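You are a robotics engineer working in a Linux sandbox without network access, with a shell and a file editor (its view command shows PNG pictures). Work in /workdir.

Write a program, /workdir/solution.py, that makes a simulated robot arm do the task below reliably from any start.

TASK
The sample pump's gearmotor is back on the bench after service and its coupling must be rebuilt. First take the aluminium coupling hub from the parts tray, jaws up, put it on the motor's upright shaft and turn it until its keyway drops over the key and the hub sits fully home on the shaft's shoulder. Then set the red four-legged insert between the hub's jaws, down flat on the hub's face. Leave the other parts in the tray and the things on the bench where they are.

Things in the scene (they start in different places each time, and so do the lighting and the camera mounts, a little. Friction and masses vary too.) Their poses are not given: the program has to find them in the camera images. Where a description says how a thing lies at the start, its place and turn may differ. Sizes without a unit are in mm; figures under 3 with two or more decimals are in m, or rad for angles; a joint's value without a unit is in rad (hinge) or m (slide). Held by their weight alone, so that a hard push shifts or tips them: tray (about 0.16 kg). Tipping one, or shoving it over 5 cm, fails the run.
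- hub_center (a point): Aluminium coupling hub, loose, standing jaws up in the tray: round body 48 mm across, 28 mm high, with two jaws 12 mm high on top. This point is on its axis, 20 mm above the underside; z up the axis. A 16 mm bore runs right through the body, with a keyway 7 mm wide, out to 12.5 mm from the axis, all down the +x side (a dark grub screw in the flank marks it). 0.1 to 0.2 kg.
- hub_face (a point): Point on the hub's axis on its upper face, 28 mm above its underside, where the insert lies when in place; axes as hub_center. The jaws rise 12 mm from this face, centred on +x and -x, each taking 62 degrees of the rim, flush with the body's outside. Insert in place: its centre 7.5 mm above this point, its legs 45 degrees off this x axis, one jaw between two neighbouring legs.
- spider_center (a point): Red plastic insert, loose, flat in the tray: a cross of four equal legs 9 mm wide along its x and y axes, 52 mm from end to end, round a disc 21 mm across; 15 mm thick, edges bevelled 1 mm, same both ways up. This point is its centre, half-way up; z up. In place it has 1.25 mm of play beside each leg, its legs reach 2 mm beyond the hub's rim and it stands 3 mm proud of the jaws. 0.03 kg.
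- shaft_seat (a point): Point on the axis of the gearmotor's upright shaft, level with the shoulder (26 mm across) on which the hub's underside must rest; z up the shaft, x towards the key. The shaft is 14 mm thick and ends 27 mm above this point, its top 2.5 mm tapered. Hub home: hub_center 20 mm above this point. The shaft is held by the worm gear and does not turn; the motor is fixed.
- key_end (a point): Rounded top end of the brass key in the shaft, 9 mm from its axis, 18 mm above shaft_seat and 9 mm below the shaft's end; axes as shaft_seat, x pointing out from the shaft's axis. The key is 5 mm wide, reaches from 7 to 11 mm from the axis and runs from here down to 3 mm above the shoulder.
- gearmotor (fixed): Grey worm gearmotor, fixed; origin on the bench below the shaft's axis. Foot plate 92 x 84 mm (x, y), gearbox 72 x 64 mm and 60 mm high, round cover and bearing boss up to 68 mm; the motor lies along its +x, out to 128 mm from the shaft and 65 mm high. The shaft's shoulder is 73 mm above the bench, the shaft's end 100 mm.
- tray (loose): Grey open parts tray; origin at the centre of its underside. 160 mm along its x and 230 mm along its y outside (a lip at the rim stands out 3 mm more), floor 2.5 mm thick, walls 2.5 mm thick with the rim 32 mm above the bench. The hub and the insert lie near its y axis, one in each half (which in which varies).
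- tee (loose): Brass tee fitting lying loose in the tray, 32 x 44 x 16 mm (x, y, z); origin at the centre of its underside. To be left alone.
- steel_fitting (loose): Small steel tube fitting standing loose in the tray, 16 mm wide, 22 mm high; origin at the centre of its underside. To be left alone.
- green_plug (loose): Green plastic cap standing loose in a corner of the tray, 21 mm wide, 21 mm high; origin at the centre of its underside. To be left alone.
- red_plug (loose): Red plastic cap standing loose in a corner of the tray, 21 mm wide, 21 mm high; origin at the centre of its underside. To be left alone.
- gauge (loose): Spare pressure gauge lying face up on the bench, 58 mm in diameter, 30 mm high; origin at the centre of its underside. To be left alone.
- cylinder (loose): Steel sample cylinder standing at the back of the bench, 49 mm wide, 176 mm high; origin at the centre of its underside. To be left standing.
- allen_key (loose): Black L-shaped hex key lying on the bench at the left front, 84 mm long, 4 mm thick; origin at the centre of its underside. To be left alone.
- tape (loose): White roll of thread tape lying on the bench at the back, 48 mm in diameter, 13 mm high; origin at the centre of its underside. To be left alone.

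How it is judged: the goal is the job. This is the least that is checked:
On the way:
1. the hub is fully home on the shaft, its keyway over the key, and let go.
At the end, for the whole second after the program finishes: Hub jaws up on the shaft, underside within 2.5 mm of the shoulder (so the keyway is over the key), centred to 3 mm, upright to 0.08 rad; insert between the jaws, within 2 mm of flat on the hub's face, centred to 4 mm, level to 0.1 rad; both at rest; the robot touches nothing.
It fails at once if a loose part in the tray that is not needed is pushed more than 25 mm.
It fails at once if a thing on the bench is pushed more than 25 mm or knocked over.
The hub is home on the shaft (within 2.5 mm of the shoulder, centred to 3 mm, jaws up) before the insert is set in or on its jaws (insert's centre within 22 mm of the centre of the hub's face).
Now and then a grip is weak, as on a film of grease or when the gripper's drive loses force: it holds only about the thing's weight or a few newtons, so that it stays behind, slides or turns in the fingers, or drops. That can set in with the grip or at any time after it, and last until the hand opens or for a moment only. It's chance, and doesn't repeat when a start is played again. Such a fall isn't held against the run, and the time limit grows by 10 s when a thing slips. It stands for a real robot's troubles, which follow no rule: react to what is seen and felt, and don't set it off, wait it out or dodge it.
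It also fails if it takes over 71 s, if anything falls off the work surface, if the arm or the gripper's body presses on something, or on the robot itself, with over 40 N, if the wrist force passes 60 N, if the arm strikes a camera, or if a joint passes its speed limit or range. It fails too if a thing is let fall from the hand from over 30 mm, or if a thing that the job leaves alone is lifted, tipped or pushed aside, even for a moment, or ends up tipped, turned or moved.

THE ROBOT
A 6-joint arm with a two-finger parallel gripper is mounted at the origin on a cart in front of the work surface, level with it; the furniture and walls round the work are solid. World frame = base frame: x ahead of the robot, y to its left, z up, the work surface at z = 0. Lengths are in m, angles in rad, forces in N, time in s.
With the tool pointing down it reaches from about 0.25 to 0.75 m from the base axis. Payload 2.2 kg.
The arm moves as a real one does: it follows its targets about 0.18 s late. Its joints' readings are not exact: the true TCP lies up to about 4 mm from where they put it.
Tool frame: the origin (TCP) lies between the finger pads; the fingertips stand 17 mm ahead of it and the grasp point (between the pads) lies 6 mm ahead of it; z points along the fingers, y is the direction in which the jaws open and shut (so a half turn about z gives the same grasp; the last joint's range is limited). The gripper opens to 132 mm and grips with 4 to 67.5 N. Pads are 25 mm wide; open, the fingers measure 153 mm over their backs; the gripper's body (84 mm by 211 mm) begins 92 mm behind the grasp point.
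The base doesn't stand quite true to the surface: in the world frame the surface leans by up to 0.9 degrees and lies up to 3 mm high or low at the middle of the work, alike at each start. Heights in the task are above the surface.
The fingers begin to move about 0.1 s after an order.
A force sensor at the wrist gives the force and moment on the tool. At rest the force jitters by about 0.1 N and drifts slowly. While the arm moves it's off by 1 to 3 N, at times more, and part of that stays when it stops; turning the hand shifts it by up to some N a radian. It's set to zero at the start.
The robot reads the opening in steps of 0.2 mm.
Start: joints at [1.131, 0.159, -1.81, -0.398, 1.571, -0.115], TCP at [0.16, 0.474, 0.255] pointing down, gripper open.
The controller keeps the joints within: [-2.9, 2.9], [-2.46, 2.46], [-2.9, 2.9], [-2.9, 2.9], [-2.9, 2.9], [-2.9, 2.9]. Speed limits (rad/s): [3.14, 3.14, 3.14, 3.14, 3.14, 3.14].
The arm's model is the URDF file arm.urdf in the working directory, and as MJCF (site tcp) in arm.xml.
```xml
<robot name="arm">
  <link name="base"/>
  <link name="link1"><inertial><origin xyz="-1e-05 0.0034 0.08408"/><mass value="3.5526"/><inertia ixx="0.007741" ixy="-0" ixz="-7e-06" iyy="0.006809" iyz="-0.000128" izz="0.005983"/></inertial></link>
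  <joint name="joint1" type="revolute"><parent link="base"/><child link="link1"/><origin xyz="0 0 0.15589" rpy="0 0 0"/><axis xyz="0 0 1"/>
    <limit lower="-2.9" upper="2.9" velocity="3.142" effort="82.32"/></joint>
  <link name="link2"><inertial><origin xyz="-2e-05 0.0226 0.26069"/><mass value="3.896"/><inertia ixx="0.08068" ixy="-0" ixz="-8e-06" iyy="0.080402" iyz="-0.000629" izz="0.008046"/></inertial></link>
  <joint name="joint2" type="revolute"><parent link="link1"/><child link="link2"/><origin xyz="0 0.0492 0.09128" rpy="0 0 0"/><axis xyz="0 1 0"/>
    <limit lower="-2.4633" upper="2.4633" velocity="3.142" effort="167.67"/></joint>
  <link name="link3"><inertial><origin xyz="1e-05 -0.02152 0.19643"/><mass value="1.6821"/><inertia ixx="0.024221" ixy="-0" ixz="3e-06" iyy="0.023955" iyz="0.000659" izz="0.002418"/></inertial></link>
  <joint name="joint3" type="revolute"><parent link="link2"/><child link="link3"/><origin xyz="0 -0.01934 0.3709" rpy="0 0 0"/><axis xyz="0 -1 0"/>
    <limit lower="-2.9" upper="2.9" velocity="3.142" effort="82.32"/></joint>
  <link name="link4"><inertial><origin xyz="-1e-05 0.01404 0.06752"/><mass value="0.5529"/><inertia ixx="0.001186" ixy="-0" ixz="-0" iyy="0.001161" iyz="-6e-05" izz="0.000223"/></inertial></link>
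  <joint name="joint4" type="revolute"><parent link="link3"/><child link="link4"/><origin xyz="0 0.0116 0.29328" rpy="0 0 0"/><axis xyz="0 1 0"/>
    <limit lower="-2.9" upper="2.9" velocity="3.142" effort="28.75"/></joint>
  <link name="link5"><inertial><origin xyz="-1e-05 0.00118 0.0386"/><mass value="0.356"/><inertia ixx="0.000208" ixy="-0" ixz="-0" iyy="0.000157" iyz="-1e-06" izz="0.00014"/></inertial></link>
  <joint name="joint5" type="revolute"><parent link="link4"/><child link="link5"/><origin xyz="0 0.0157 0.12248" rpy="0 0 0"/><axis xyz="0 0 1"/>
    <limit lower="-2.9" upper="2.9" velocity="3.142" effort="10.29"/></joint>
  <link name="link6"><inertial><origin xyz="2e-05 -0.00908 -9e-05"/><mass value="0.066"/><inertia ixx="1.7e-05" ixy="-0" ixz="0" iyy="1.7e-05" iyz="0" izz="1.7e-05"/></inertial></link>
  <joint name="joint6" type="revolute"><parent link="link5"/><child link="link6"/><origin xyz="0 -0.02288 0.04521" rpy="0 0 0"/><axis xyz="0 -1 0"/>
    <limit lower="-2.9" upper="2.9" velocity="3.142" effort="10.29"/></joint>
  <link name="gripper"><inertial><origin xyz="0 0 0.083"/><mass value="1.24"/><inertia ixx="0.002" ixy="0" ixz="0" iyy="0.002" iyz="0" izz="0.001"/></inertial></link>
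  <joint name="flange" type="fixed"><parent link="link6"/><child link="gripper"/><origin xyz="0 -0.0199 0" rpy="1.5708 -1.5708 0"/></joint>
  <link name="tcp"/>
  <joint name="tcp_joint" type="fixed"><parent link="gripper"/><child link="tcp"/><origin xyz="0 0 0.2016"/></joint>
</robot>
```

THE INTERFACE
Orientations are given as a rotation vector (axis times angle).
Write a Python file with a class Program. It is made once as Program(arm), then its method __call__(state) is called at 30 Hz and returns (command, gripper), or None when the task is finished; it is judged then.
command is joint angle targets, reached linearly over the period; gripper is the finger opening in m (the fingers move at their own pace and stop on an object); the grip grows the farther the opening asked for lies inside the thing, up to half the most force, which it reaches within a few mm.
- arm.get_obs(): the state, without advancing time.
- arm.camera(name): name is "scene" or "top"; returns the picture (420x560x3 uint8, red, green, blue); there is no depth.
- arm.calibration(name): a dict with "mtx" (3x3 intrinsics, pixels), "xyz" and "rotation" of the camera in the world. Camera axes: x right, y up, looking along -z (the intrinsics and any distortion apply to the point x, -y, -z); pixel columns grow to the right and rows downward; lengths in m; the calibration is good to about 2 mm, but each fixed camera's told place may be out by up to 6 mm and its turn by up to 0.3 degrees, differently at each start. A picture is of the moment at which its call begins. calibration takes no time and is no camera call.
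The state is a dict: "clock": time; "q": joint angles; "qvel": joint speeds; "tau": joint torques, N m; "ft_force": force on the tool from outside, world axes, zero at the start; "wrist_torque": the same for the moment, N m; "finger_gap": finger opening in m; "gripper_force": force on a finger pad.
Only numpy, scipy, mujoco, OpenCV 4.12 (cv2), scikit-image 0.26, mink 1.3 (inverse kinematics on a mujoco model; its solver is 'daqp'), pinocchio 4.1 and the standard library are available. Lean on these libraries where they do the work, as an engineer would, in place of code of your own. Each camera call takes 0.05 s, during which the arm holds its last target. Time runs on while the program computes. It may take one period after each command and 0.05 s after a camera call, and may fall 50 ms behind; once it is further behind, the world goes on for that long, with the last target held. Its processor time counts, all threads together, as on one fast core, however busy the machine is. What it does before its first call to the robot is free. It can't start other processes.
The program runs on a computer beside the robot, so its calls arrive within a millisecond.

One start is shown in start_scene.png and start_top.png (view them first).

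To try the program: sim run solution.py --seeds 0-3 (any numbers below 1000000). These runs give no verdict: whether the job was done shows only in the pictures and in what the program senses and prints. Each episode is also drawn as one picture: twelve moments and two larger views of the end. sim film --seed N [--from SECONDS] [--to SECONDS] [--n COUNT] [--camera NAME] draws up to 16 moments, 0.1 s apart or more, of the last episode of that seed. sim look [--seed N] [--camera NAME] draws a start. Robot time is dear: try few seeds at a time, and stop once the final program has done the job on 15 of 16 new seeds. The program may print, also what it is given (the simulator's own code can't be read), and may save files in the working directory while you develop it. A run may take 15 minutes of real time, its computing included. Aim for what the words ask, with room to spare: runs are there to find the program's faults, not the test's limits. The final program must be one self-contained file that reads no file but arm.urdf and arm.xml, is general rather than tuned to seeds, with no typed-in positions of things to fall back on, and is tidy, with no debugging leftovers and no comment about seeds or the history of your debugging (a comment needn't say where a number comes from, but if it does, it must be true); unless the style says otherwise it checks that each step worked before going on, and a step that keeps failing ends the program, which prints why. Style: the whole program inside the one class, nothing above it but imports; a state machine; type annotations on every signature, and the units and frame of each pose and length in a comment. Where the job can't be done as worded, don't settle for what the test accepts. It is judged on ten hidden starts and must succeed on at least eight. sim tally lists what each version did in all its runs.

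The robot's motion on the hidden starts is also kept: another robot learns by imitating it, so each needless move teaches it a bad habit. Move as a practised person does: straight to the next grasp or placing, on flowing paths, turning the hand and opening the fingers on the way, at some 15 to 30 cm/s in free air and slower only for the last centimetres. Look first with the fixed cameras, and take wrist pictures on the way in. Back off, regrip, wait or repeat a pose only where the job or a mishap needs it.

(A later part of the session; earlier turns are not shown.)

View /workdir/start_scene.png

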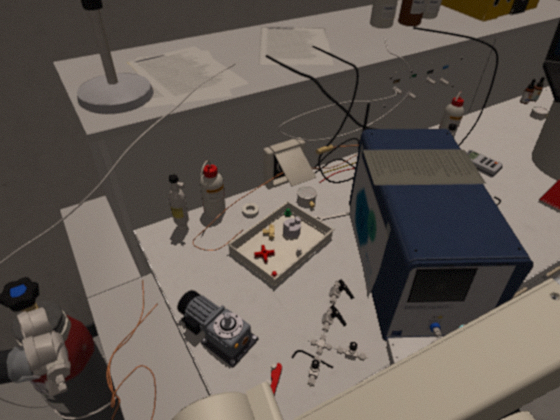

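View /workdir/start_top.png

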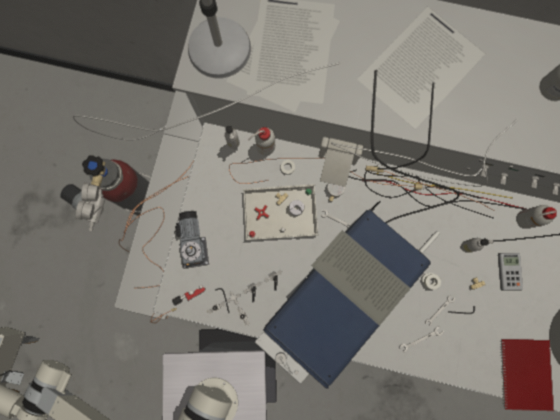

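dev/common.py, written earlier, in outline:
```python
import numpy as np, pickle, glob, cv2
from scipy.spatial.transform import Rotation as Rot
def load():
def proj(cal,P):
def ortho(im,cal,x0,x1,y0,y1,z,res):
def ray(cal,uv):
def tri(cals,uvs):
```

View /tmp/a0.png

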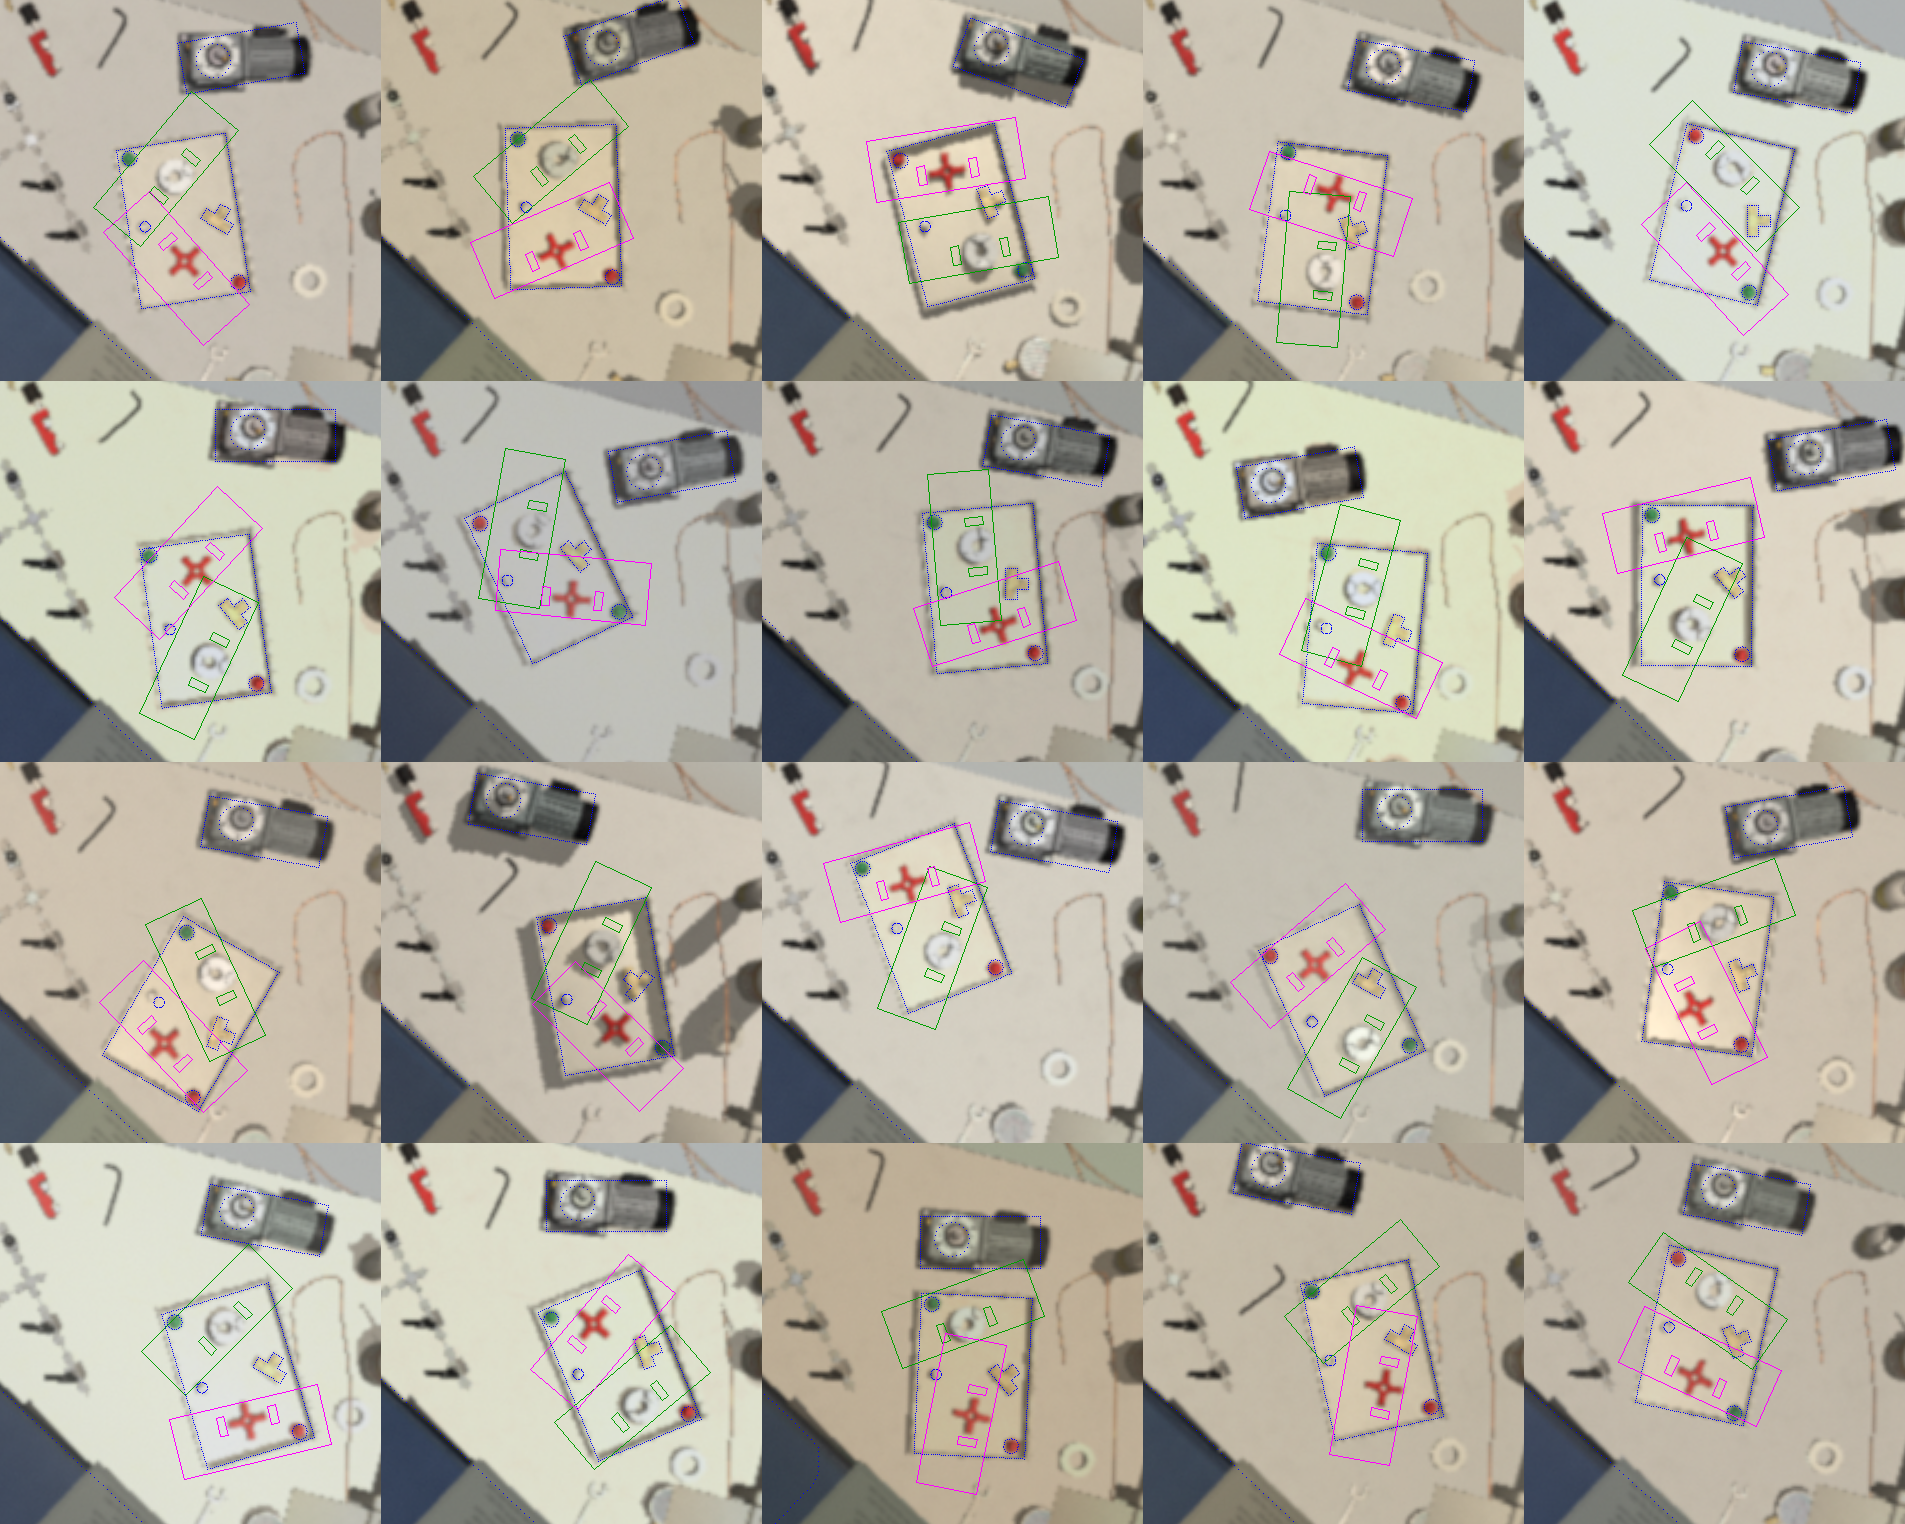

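```bash
cd /workdir; cat > dev/wrap.txt <<'E'


Base = Program
class Program(Base):
    def __init__(s, arm):
        import time
        s.rec=[]; s.shots=[]; s.ev=[]
        class A:
            get_obs=staticmethod(arm.get_obs); calibration=staticmethod(arm.calibration)
            @staticmethod
            def camera(n):
                o=arm.get_obs(); im=arm.camera(n); s.shots.append((n,o,im,s.corrections.copy())); return im
        s.real=arm; super().__init__(A)
        s.name='data/run_%s_%.5f.pkl'%(TAG,s.calibrations[0]['xyz'][0]); print(s.name)
    def _note(s,m):
        s.ev.append((s.obs['clock'],m)); super()._note(m)
    def _press(s,ledges):
        h=yield from super()._press(ledges)
        ref=s._where('shaft') if s.state.name=='MOUNT_HUB' else s.mounted
        d=s._part_pose(s.hand)-ref
        print('  %.1f stall z=%.1f dxy=%s dyaw=%.1f load=%s e=%.1f'%(s.obs['clock'],h*1e3,(d[:2]*1e3).round(1),np.degrees(s._wrap(d[3])),s._load_on_part().round(2),s.held[0]*1e3))
        return h
    def __call__(s, st):
        import pickle
        out=super().__call__(st)
        s.rec.append(dict(st,hand=s.hand.copy(),target=s.target.copy(),open=s.opening,state=s.state.name,part=s._part_pose(s.hand),tare=s.tare.copy()))
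        if out is None:
            for n in s.CAMERAS: s.arm.camera(n)
            pickle.dump(dict(rec=s.rec,shots=s.shots,ev=s.ev,cal=s.calibrations,corr=s.corrections,lm=s.landmarks,rows=s.rows,mounted=s.mounted,sight=[tuple(x) for x in s.sightings]),open(s.name,'wb'))
        return out
E
cat > dev/go.sh <<'E'
#!/bin/bash
# usage: go.sh tag seeds [extra-methods-file]
cd /workdir; (cat solution.py; echo "TAG='$1'"; cat dev/wrap.txt; [ -n "$3" ] && cat $3) > dev/w.py; sim run dev/w.py --seeds $2
E
chmod +x dev/go.sh
cat > dev/pl.py <<'E'
import sys; sys.path[:0]=['dev']
from common import *
R=pickle.load(open(sys.argv[1],'rb')); t0,t1=map(float,sys.argv[2:4]) if len(sys.argv)>2 else (0,99)
L=[l for l in R['rec'] if t0<=l['clock']<=t1]; g=lambda k:np.array([l[k] for l in L]); t=g('clock')
h,tg=g('hand'),g('target'); v=np.linalg.norm(np.gradient(h[:,:3],t,axis=0),axis=1)
plot(t,[('x',np.c_[tg[:,0],h[:,0]]*1e3),('y',np.c_[tg[:,1],h[:,1]]*1e3),('z tgt,hand,part',np.c_[tg[:,2],h[:,2],g('part')[:,2]]*1e3),('yaw',np.degrees(np.c_[tg[:,3],h[:,3]])),('speed',v),('F',g('ft_force')),('T',g('wrist_torque')),('gap,open,force',np.c_[g('finger_gap')*1e3,g('open')*1e3,g('gripper_force')])],'/tmp/p.png',H=150)
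E
dev/go.sh a 4-5
```

```text
seed 4: ran (16.98 s, 0.58 s of it while the program computed)
  peaks (forces smoothed over 0.04 s; joint_speed as a share of its limit): {'wrist_N': 16.03, 'joint_speed': 0.54}
  printed:
    data/run_a_0.09849.pkl
      8.3 stall z=72.9 dxy=[ 0.7 -0. ] dyaw=0.0 load=[-3.05  0.56  5.1  -0.12 -0.02 -0.01] e=0.2
      14.4 stall z=101.0 dxy=[ 0.5 -0.1] dyaw=135.0 load=[-3.02 -0.61  4.88  0.09  0.03 -0.03] e=-0.1
    15.6 s: the hub is home and the insert lies in its jaws
seed 5: ran (19.55 s, 0.65 s of it while the program computed)
  peaks (forces smoothed over 0.04 s; joint_speed as a share of its limit): {'wrist_N': 11.05, 'joint_speed': 0.43}
  printed:
    data/run_a_0.09388.pkl
      10.3 stall z=70.9 dxy=[0.3 0.2] dyaw=0.0 load=[-0.29 -0.67  4.16  0.1  -0.07  0.  ] e=-0.2
      17.0 stall z=100.9 dxy=[ 0.8 -0.1] dyaw=45.0 load=[-2.38 -0.41  4.38 -0.03 -0.05 -0.01] e=-0.2
    18.1 s: the hub is home and the insert lies in its jaws
seed 4 drawn, picture: /workdir/pics/film_27_4.png
seed 5 drawn, picture: /workdir/pics/film_27_5.png
2 run
```

```bash
cd /workdir; python dev/pl.py data/run_a_0.09388.pkl
```

View /tmp/p.png

View /workdir/pics/film_27_5.png

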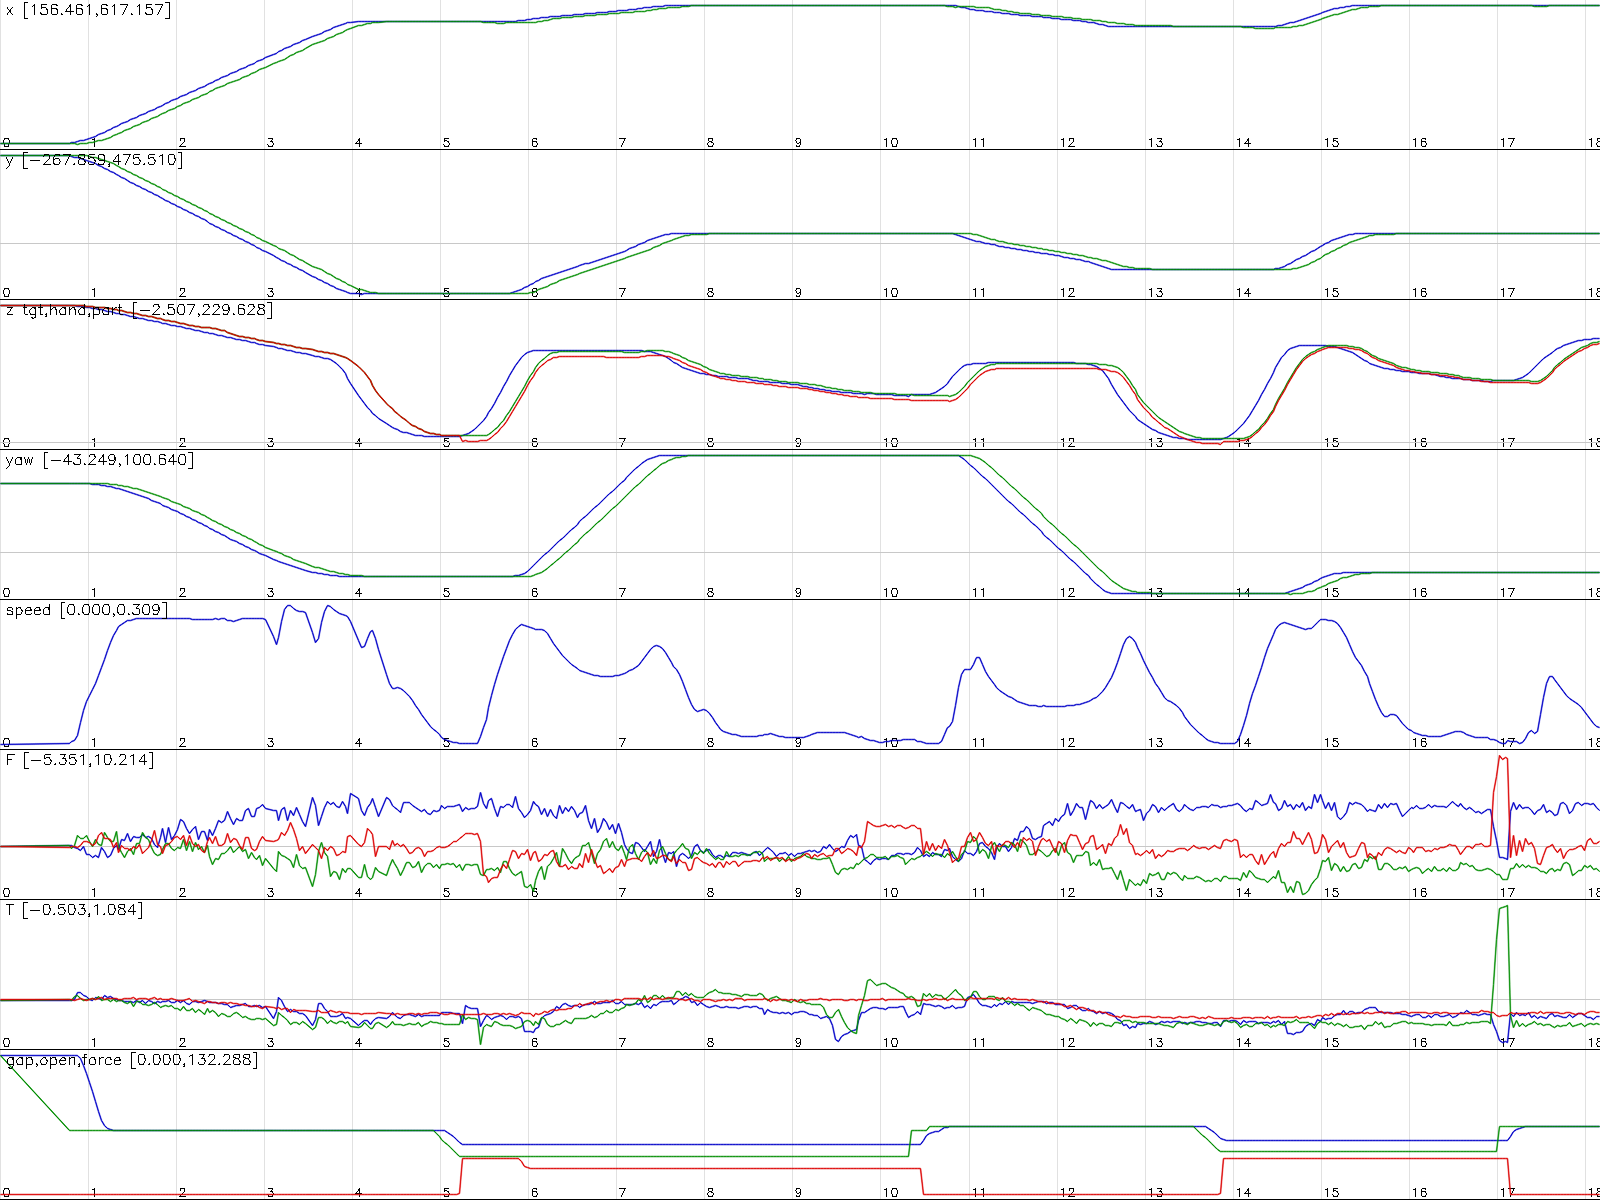

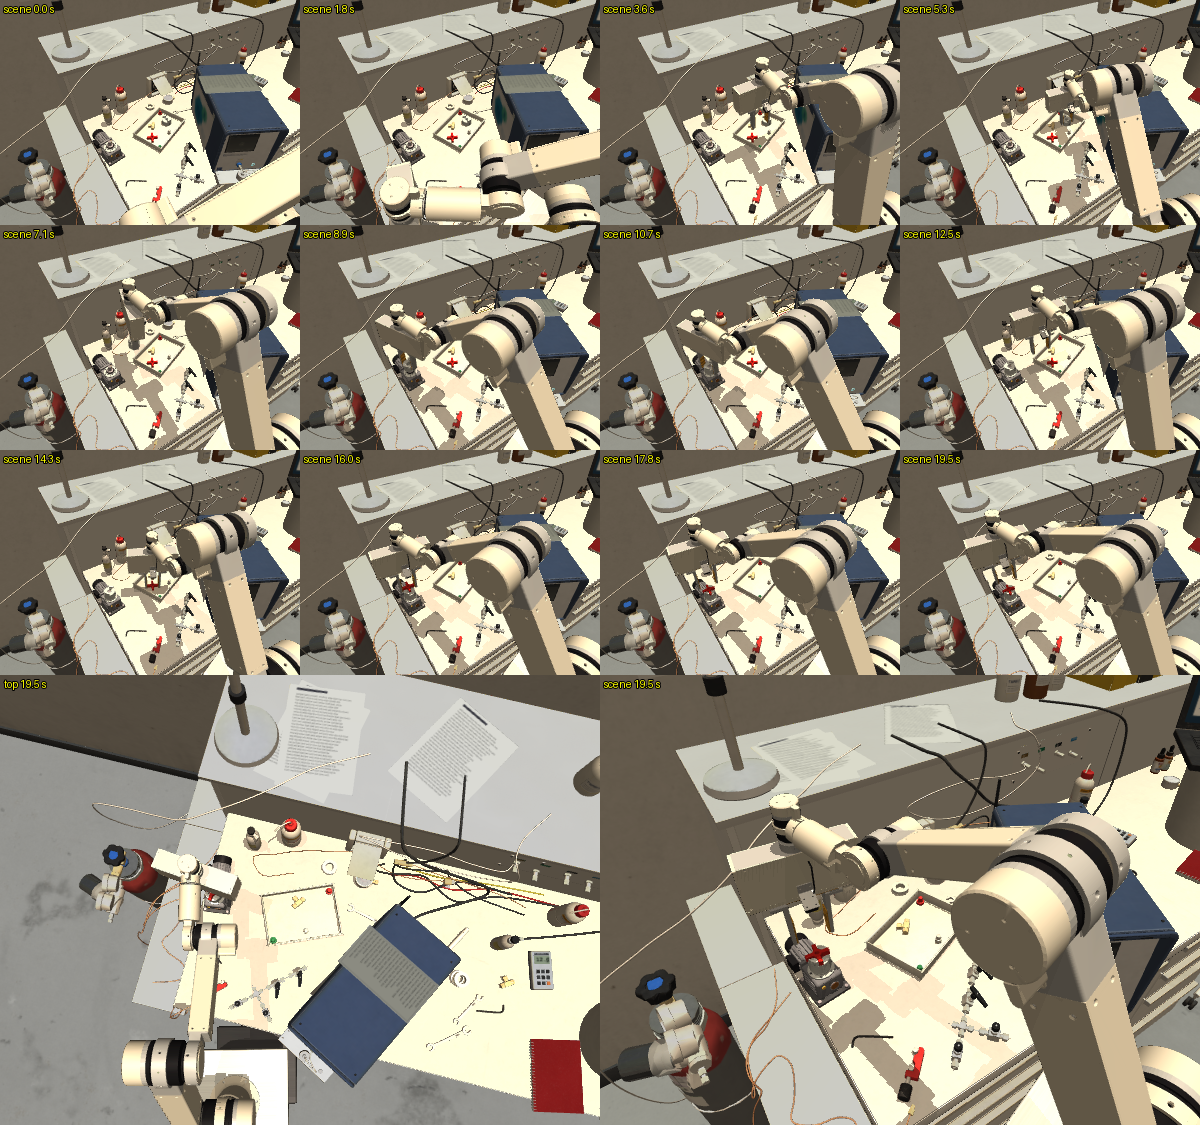

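```bash
cd /workdir; ls; grep -n "todo\|pass$" solution.py; python - <<'E'
import sys; sys.path[:0]=['dev']
from common import *
np.set_printoptions(precision=1,suppress=True,linewidth=200)
R=pickle.load(open('data/run_a_0.09388.pkl','rb'))
S=R['lm'][R['rows']['shaft']]; H=R['lm'][R['rows']['hub']]; I=R['lm'][R['rows']['insert']]
for i,l in enumerate(R['rec']):
    t=l['clock']
    ref=H if t<6.1 else S if t<11.3 else I if t<14.6 else R['mounted']
    if (4.0<t<6.1 or 7.6<t<11.2 or 12.7<t<14.5 or 15.4<t<17.6) and i%3==0:
        print(f"{t:5.2f} {l['state']:11s} dxy",(l['hand'][:2]-ref[:2])*1e3,f"z {l['hand'][2]*1e3:.1f} part {l['part'][2]*1e3:.1f} tgt {l['target'][2]*1e3:.1f} dyaw {np.degrees(l['hand'][3]-l['target'][3]):.1f}",'F',l['ft_force']-l['tare'][:3],f"gap {l['finger_gap']*1e3:.1f} {l['gripper_force']:.1f}")
print([ (round(l['clock'],2),round(b['clock']-l['clock'],3)) for l,b in zip(R['rec'],R['rec'][1:]) if b['clock']-l['clock']>.04], len(R['sight']))
E
```

```text
arm.urdf
arm.xml
data
dev
pics
solution.py
start_scene.png
start_top.png
244:        raise self.Failure("todo")
248:        pass
 4.10 TAKE_HUB    dxy [-11.4  21.2] z 121.1 part 121.1 tgt 71.6 dyaw 0.4 F [ 4.  -3.5 -0. ] gap 60.0 0.0
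 4.20 TAKE_HUB    dxy [-4.7  9.4] z 103.1 part 103.1 tgt 53.8 dyaw 0.1 F [ 4.7 -3.7  1.6] gap 60.0 0.0
 4.30 TAKE_HUB    dxy [-1.5  3.6] z 79.9 part 79.9 tgt 40.1 dyaw 0.0 F [ 3.3 -2.8 -0. ] gap 60.0 0.0
 4.45 TAKE_HUB    dxy [1.3 0.3] z 56.3 part 56.3 tgt 25.6 dyaw -0.0 F [ 4.5 -1.4  0.7] gap 60.0 0.0
 4.55 TAKE_HUB    dxy [ 1.9 -0.2] z 43.9 part 43.9 tgt 19.0 dyaw -0.0 F [ 3.8 -3.3 -0.1] gap 60.0 0.0
 4.65 TAKE_HUB    dxy [ 1.4 -0.1] z 32.3 part 32.3 tgt 14.5 dyaw -0.0 F [ 4.9 -1.9 -0.8] gap 60.0 0.0
 4.75 TAKE_HUB    dxy [0.8 0. ] z 23.2 part 23.2 tgt 11.9 dyaw 0.0 F [ 4.1 -1.7 -0.2] gap 60.0 0.0
 4.85 TAKE_HUB    dxy [0.4 0.1] z 17.2 part 17.2 tgt 10.5 dyaw 0.0 F [ 3.7 -2.  -0.6] gap 60.0 0.0
 4.95 TAKE_HUB    dxy [0.3 0.1] z 13.5 part 13.5 tgt 10.5 dyaw 0.0 F [ 3.9 -2.  -0.1] gap 60.0 0.0
 5.05 TAKE_HUB    dxy [0.2 0.1] z 11.7 part 11.7 tgt 10.5 dyaw 0.0 F [ 4.2 -2.1 -0.1] gap 60.0 0.0
 5.15 TAKE_HUB    dxy [0.2 0.1] z 11.1 part 11.1 tgt 10.5 dyaw 0.0 F [ 4.5 -1.9  0.5] gap 54.3 0.0
 5.25 MOUNT_HUB   dxy [ 0.2 -0.1] z 11.0 part 2.5 tgt 11.8 dyaw 0.0 F [ 3.9 -2.7  1.1] gap 47.5 33.8
 5.35 MOUNT_HUB   dxy [ 0.2 -0.1] z 11.0 part 2.5 tgt 18.3 dyaw 0.0 F [ 4.3 -2.1  1.4] gap 47.5 33.8
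 5.45 MOUNT_HUB   dxy [ 0.1 -0. ] z 11.0 part 2.5 tgt 31.0 dyaw 0.0 F [ 6.  -3.2  0.6] gap 47.5 33.8
 5.55 MOUNT_HUB   dxy [-2.6  1.6] z 14.0 part 5.5 tgt 49.7 dyaw 0.0 F [ 5.1 -2.7 -4.1] gap 47.5 33.7
 5.65 MOUNT_HUB   dxy [-4.2  2.6] z 25.8 part 17.4 tgt 74.3 dyaw 0.0 F [ 3.3 -2.4 -3.5] gap 47.5 33.7
 5.75 MOUNT_HUB   dxy [-3.9  2.5] z 44.3 part 35.9 tgt 102.3 dyaw -0.0 F [ 4.7 -1.7 -2.5] gap 47.5 33.7
 5.85 MOUNT_HUB   dxy [-3.3  2.2] z 67.9 part 59.5 tgt 128.3 dyaw -0.4 F [ 5.5 -3.3 -0.5] gap 47.5 33.7
 5.95 MOUNT_HUB   dxy [-3.3  2.3] z 94.3 part 85.8 tgt 146.2 dyaw -3.4 F [ 3.2 -4.5 -0.9] gap 47.5 25.8
 6.05 MOUNT_HUB   dxy [-1.7  9.9] z 118.9 part 110.5 tgt 153.0 dyaw -10.1 F [ 5.  -5.1 -0.8] gap 47.5 24.5
 7.65 MOUNT_HUB   dxy [ -5.9 -28.7] z 149.1 part 140.6 tgt 134.2 dyaw -3.5 F [-0.6 -0.9 -1.1] gap 47.5 24.5
 7.75 MOUNT_HUB   dxy [ -3.8 -14.3] z 142.6 part 134.1 tgt 125.9 dyaw -1.5 F [-0.8  0.3 -1.8] gap 47.5 24.5
 7.85 MOUNT_HUB   dxy [-0.6 -6.1] z 135.6 part 127.2 tgt 119.8 dyaw -0.6 F [-1.1 -1.3 -2.6] gap 47.5 24.5
 7.95 MOUNT_HUB   dxy [ 2.  -2.7] z 129.6 part 121.1 tgt 115.7 dyaw -0.3 F [-0.5 -0.4 -1.6] gap 47.5 24.5
 8.05 MOUNT_HUB   dxy [ 1.  -1.2] z 122.2 part 113.8 tgt 113.5 dyaw -0.1 F [-0.4 -0.8 -2.2] gap 47.5 24.5
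 8.15 MOUNT_HUB   dxy [ 0.3 -0.6] z 117.1 part 108.6 tgt 111.0 dyaw -0.1 F [-0.5 -0.5  0.1] gap 47.5 24.5
 8.25 MOUNT_HUB   dxy [ 0.3 -0.2] z 114.1 part 105.6 tgt 109.5 dyaw -0.0 F [-0.4  0.2  0.3] gap 47.5 24.5
 8.35 MOUNT_HUB   dxy [ 0.2 -0. ] z 111.8 part 103.3 tgt 108.0 dyaw -0.0 F [-0.1 -0.3  0.3] gap 47.5 24.5
 8.45 MOUNT_HUB   dxy [0.2 0.1] z 110.0 part 101.5 tgt 106.5 dyaw -0.0 F [-0.2 -0.1  0.2] gap 47.5 24.5
 8.55 MOUNT_HUB   dxy [0.1 0.2] z 108.3 part 99.9 tgt 104.1 dyaw 0.0 F [-0.1  0.1  0.3] gap 47.5 24.5
 8.65 MOUNT_HUB   dxy [0.1 0.2] z 106.6 part 98.2 tgt 102.2 dyaw 0.0 F [-0.1 -0.   0.7] gap 47.5 24.5
 8.75 MOUNT_HUB   dxy [0.2 0.2] z 104.5 part 96.0 tgt 100.8 dyaw 0.0 F [ 0.2 -0.6  0.3] gap 47.5 24.5
 8.85 MOUNT_HUB   dxy [-0.   0.1] z 102.5 part 94.0 tgt 99.4 dyaw 0.0 F [-0.2 -1.   0.6] gap 47.5 24.5
 8.95 MOUNT_HUB   dxy [0.  0.1] z 100.9 part 92.5 tgt 98.0 dyaw 0.0 F [-0.4 -0.4  0.5] gap 47.5 24.5
 9.05 MOUNT_HUB   dxy [0.1 0.1] z 99.5 part 91.1 tgt 96.1 dyaw 0.0 F [-0.3 -0.5  0.6] gap 47.5 24.5
 9.15 MOUNT_HUB   dxy [0.1 0.1] z 98.1 part 89.6 tgt 93.4 dyaw 0.0 F [ 0.  -0.4  1.2] gap 47.5 24.5
 9.25 MOUNT_HUB   dxy [0.1 0.1] z 96.1 part 87.6 tgt 90.6 dyaw 0.0 F [ 0.1 -0.6  1. ] gap 47.5 24.5
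 9.35 MOUNT_HUB   dxy [0.1 0.1] z 93.5 part 85.0 tgt 87.9 dyaw 0.0 F [ 0.6 -0.6  1.1] gap 47.5 24.5
 9.45 MOUNT_HUB   dxy [ 0.3 -0. ] z 91.0 part 82.5 tgt 85.2 dyaw 0.0 F [ 0.4 -1.2  1. ] gap 47.5 24.5
 9.55 MOUNT_HUB   dxy [ 0.4 -0.1] z 88.4 part 80.0 tgt 83.9 dyaw 0.0 F [ 0.5 -1.8  1.2] gap 47.5 24.5
 9.65 MOUNT_HUB   dxy [ 0.3 -0.1] z 86.0 part 77.6 tgt 82.7 dyaw 0.0 F [ 1.8 -1.6  1.6] gap 47.5 24.5
 9.75 MOUNT_HUB   dxy [ 0.2 -0. ] z 84.4 part 75.9 tgt 81.4 dyaw 0.0 F [ 0.7 -1.3  1.9] gap 47.5 24.5
 9.85 MOUNT_HUB   dxy [0.1 0.1] z 83.0 part 74.5 tgt 81.7 dyaw 0.0 F [-1.1 -0.5  4.7] gap 47.5 24.5
 9.95 MOUNT_HUB   dxy [0.3 0.1] z 82.2 part 73.7 tgt 80.8 dyaw 0.0 F [-0.7 -0.5  4.2] gap 47.5 24.5
10.05 MOUNT_HUB   dxy [0.3 0.1] z 81.8 part 73.3 tgt 80.0 dyaw 0.0 F [-0.8 -0.4  4.4] gap 47.5 24.5
10.15 MOUNT_HUB   dxy [0.3 0.1] z 81.1 part 72.6 tgt 79.1 dyaw 0.0 F [-0.5 -0.3  4.1] gap 47.5 24.5
10.25 MOUNT_HUB   dxy [0.3 0.1] z 80.3 part 71.8 tgt 78.2 dyaw 0.0 F [-0.4 -0.6  4. ] gap 47.5 24.5
10.35 MOUNT_HUB   dxy [0.2 0.4] z 79.3 part 70.9 tgt 79.3 dyaw 0.0 F [-0.4 -0.6  4.3] gap 47.5 24.5
10.45 MOUNT_HUB   dxy [0.2 0.6] z 78.6 part 70.2 tgt 79.3 dyaw 0.0 F [ 0.1 -0.4  4. ] gap 47.5 24.5
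10.55 TAKE_INSERT dxy [0.  0.8] z 78.5 part 70.0 tgt 80.1 dyaw 0.0 F [-0.6 -0.   1.5] gap 57.7 0.0
10.65 TAKE_INSERT dxy [0.1 0.8] z 78.6 part 70.1 tgt 86.1 dyaw 0.0 F [-0.4 -0.1  2.1] gap 59.8 0.0
10.75 TAKE_INSERT dxy [-1.1  0.8] z 77.8 part 69.3 tgt 98.1 dyaw 0.0 F [ 0.1 -0.1  2. ] gap 63.4 0.0
10.85 TAKE_INSERT dxy [-4.4  0.8] z 80.0 part 71.6 tgt 115.6 dyaw 0.1 F [-0.8 -0.4  0.5] gap 64.0 0.0
10.95 TAKE_INSERT dxy [-3.1  0.9] z 93.8 part 85.4 tgt 127.9 dyaw 4.7 F [0.1 0.1 1.9] gap 64.0 0.0
11.05 TAKE_INSERT dxy [-4.1 -2.2] z 109.9 part 101.4 tgt 131.2 dyaw 12.2 F [-0.4  1.8  2.6] gap 64.0 0.0
11.15 TAKE_INSERT dxy [ -5.  -14.6] z 124.2 part 115.8 tgt 132.4 dyaw 16.0 F [1.  0.4 2.9] gap 64.0 0.0
12.75 TAKE_INSERT dxy [10.3 20.1] z 116.3 part 107.9 tgt 66.3 dyaw 5.4 F [ 5.4 -3.   3.2] gap 64.0 0.0
12.85 TAKE_INSERT dxy [ 6.4 10.2] z 95.4 part 87.0 tgt 48.6 dyaw 2.4 F [ 5.3 -3.3  2.1] gap 64.0 0.0
12.95 TAKE_INSERT dxy [4.3 6.1] z 74.0 part 65.5 tgt 35.0 dyaw 1.2 F [ 4.7 -3.6  0.9] gap 64.0 0.0
13.05 TAKE_INSERT dxy [3.5 4.7] z 56.1 part 47.6 tgt 24.6 dyaw 0.7 F [ 4.6 -2.3  1.1] gap 64.0 0.0
13.15 TAKE_INSERT dxy [3.3 4.3] z 41.9 part 33.5 tgt 17.0 dyaw 0.6 F [ 4.3 -2.2  1. ] gap 64.0 0.0
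13.25 TAKE_INSERT dxy [3.3 4.1] z 31.0 part 22.5 tgt 11.5 dyaw 0.5 F [ 4.9 -2.1  1.5] gap 64.0 0.0
13.35 TAKE_INSERT dxy [2.6 3.1] z 21.9 part 13.4 tgt 7.9 dyaw 0.4 F [ 4.7 -2.3  1.7] gap 64.0 0.0
13.45 TAKE_INSERT dxy [1.4 2. ] z 14.6 part 6.1 tgt 6.0 dyaw 0.2 F [ 5.3 -2.5  1.7] gap 64.0 0.0
13.55 TAKE_INSERT dxy [0.7 1. ] z 9.9 part 1.4 tgt 5.5 dyaw 0.1 F [ 4.6 -2.8  2.1] gap 64.0 0.0
13.65 TAKE_INSERT dxy [0.4 0.4] z 7.3 part -1.2 tgt 5.5 dyaw 0.1 F [ 5.  -2.9  1.8] gap 64.0 0.0
13.75 TAKE_INSERT dxy [0.2 0.1] z 6.3 part -2.2 tgt 5.5 dyaw 0.0 F [ 5.3 -3.1  1.8] gap 60.6 0.0
13.85 TAKE_INSERT dxy [ 0.2 -0. ] z 6.0 part -2.5 tgt 5.5 dyaw 0.0 F [ 5.  -3.1  1.8] gap 53.2 0.0
13.95 SET_INSERT  dxy [ 0.3 -0.1] z 5.9 part 2.5 tgt 10.6 dyaw 0.0 F [ 5.1 -2.9  2.7] gap 51.3 33.8
14.05 SET_INSERT  dxy [ 0.3 -0.1] z 5.9 part 2.5 tgt 21.4 dyaw 0.0 F [ 5.4 -2.9  2.6] gap 51.3 33.8
14.15 SET_INSERT  dxy [-1.8  0.7] z 7.9 part 4.5 tgt 38.2 dyaw -0.0 F [ 4.5 -2.8  0.7] gap 51.3 33.7
14.25 SET_INSERT  dxy [-3.8  1.4] z 17.8 part 14.4 tgt 61.1 dyaw -0.0 F [ 5.7 -2.7  0.4] gap 51.3 33.7
14.35 SET_INSERT  dxy [-4.4  1.8] z 33.8 part 30.4 tgt 88.7 dyaw -0.0 F [ 5.3 -2.9 -0. ] gap 51.3 33.7
14.45 SET_INSERT  dxy [-3.8  1.6] z 55.8 part 52.3 tgt 116.5 dyaw -0.0 F [ 5.5 -2.6  1.4] gap 51.3 33.8
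15.45 SET_INSERT  dxy [ -7.7 -24.7] z 156.5 part 153.0 tgt 140.2 dyaw -1.5 F [ 5.2 -1.6  2.4] gap 51.3 33.7
15.55 SET_INSERT  dxy [ -4.6 -11.7] z 148.7 part 145.2 tgt 132.4 dyaw -0.7 F [ 4.7 -0.4  1.2] gap 51.3 33.7
15.65 SET_INSERT  dxy [-1.5 -5. ] z 140.9 part 137.5 tgt 126.8 dyaw -0.3 F [ 5.3 -1.8  1.3] gap 51.3 33.7
15.75 SET_INSERT  dxy [ 1.8 -2.3] z 135.8 part 132.4 tgt 123.0 dyaw -0.1 F [ 4.9 -1.2  1.8] gap 51.3 33.8
15.85 SET_INSERT  dxy [ 1.4 -1.2] z 129.4 part 126.0 tgt 120.4 dyaw -0.1 F [ 0.1 -0.3 -0.4] gap 51.3 33.8
15.95 SET_INSERT  dxy [ 0.7 -0.7] z 124.5 part 121.0 tgt 118.4 dyaw -0.0 F [-1.   0.1 -0.5] gap 51.3 33.7
16.05 SET_INSERT  dxy [ 0.6 -0.4] z 121.4 part 117.9 tgt 116.9 dyaw -0.0 F [-0.5 -0.1 -0.3] gap 51.3 33.7
16.15 SET_INSERT  dxy [ 0.5 -0.3] z 119.2 part 115.7 tgt 115.5 dyaw -0.0 F [-0.4 -0.7  0.2] gap 51.3 33.8
16.25 SET_INSERT  dxy [ 0.4 -0.2] z 117.4 part 114.0 tgt 114.0 dyaw -0.0 F [-0.3 -0.5 -0.3] gap 51.3 33.7
16.35 SET_INSERT  dxy [ 0.4 -0.1] z 115.8 part 112.4 tgt 111.0 dyaw -0.0 F [-0.2 -0.4  0.2] gap 51.3 33.8
16.45 SET_INSERT  dxy [ 0.4 -0.1] z 113.8 part 110.4 tgt 108.2 dyaw -0.0 F [ 0.  -0.   0.6] gap 51.3 33.8
16.55 SET_INSERT  dxy [ 0.3 -0.1] z 111.2 part 107.7 tgt 106.7 dyaw 0.0 F [-0.2 -0.2 -0.2] gap 51.3 33.7
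16.65 SET_INSERT  dxy [ 0.1 -0.1] z 108.6 part 105.2 tgt 105.2 dyaw 0.0 F [-0.6  0.5  0.3] gap 51.3 33.7
16.75 SET_INSERT  dxy [ 0.2 -0.1] z 106.8 part 103.4 tgt 103.8 dyaw 0.0 F [-0.8 -0.2  0.5] gap 51.3 33.8
16.85 SET_INSERT  dxy [ 0.2 -0.1] z 105.4 part 101.9 tgt 102.4 dyaw 0.0 F [-0.7 -0.2  0.3] gap 51.3 33.8
16.95 SET_INSERT  dxy [ 0.6 -0.1] z 104.3 part 100.9 tgt 103.1 dyaw 0.0 F [-2.4 -0.5  6.3] gap 51.3 33.8
17.05 SET_INSERT  dxy [ 1.1 -0.2] z 104.3 part 100.9 tgt 104.3 dyaw -0.0 F [-6.  -1.4 10.1] gap 51.3 33.8
17.15 SET_INSERT  dxy [ 0.8 -0.1] z 103.9 part 100.5 tgt 104.3 dyaw 0.0 F [-0.8 -0.1 -0.9] gap 54.5 0.0
17.25 INSPECT     dxy [ 0.9 -0.1] z 103.6 part 100.2 tgt 106.9 dyaw 0.0 F [0. 0. 1.] gap 62.8 0.0
17.35 INSPECT     dxy [ 0.1 -0.1] z 103.1 part 99.6 tgt 115.6 dyaw 0.0 F [-0.3  0.2  0.5] gap 63.8 0.0
17.45 INSPECT     dxy [-2.2 -0.1] z 102.3 part 98.9 tgt 130.0 dyaw -0.0 F [-0.6 -0.2 -1.6] gap 64.0 0.0
17.55 INSPECT     dxy [-1.9 -0. ] z 110.7 part 107.2 tgt 143.6 dyaw -0.0 F [-0.9 -0.7  0.2] gap 64.0 0.0
[(0.0, 0.783), (3.02, 0.083), (3.47, 0.083), (3.98, 0.083), (4.3, 0.083)] 9
```

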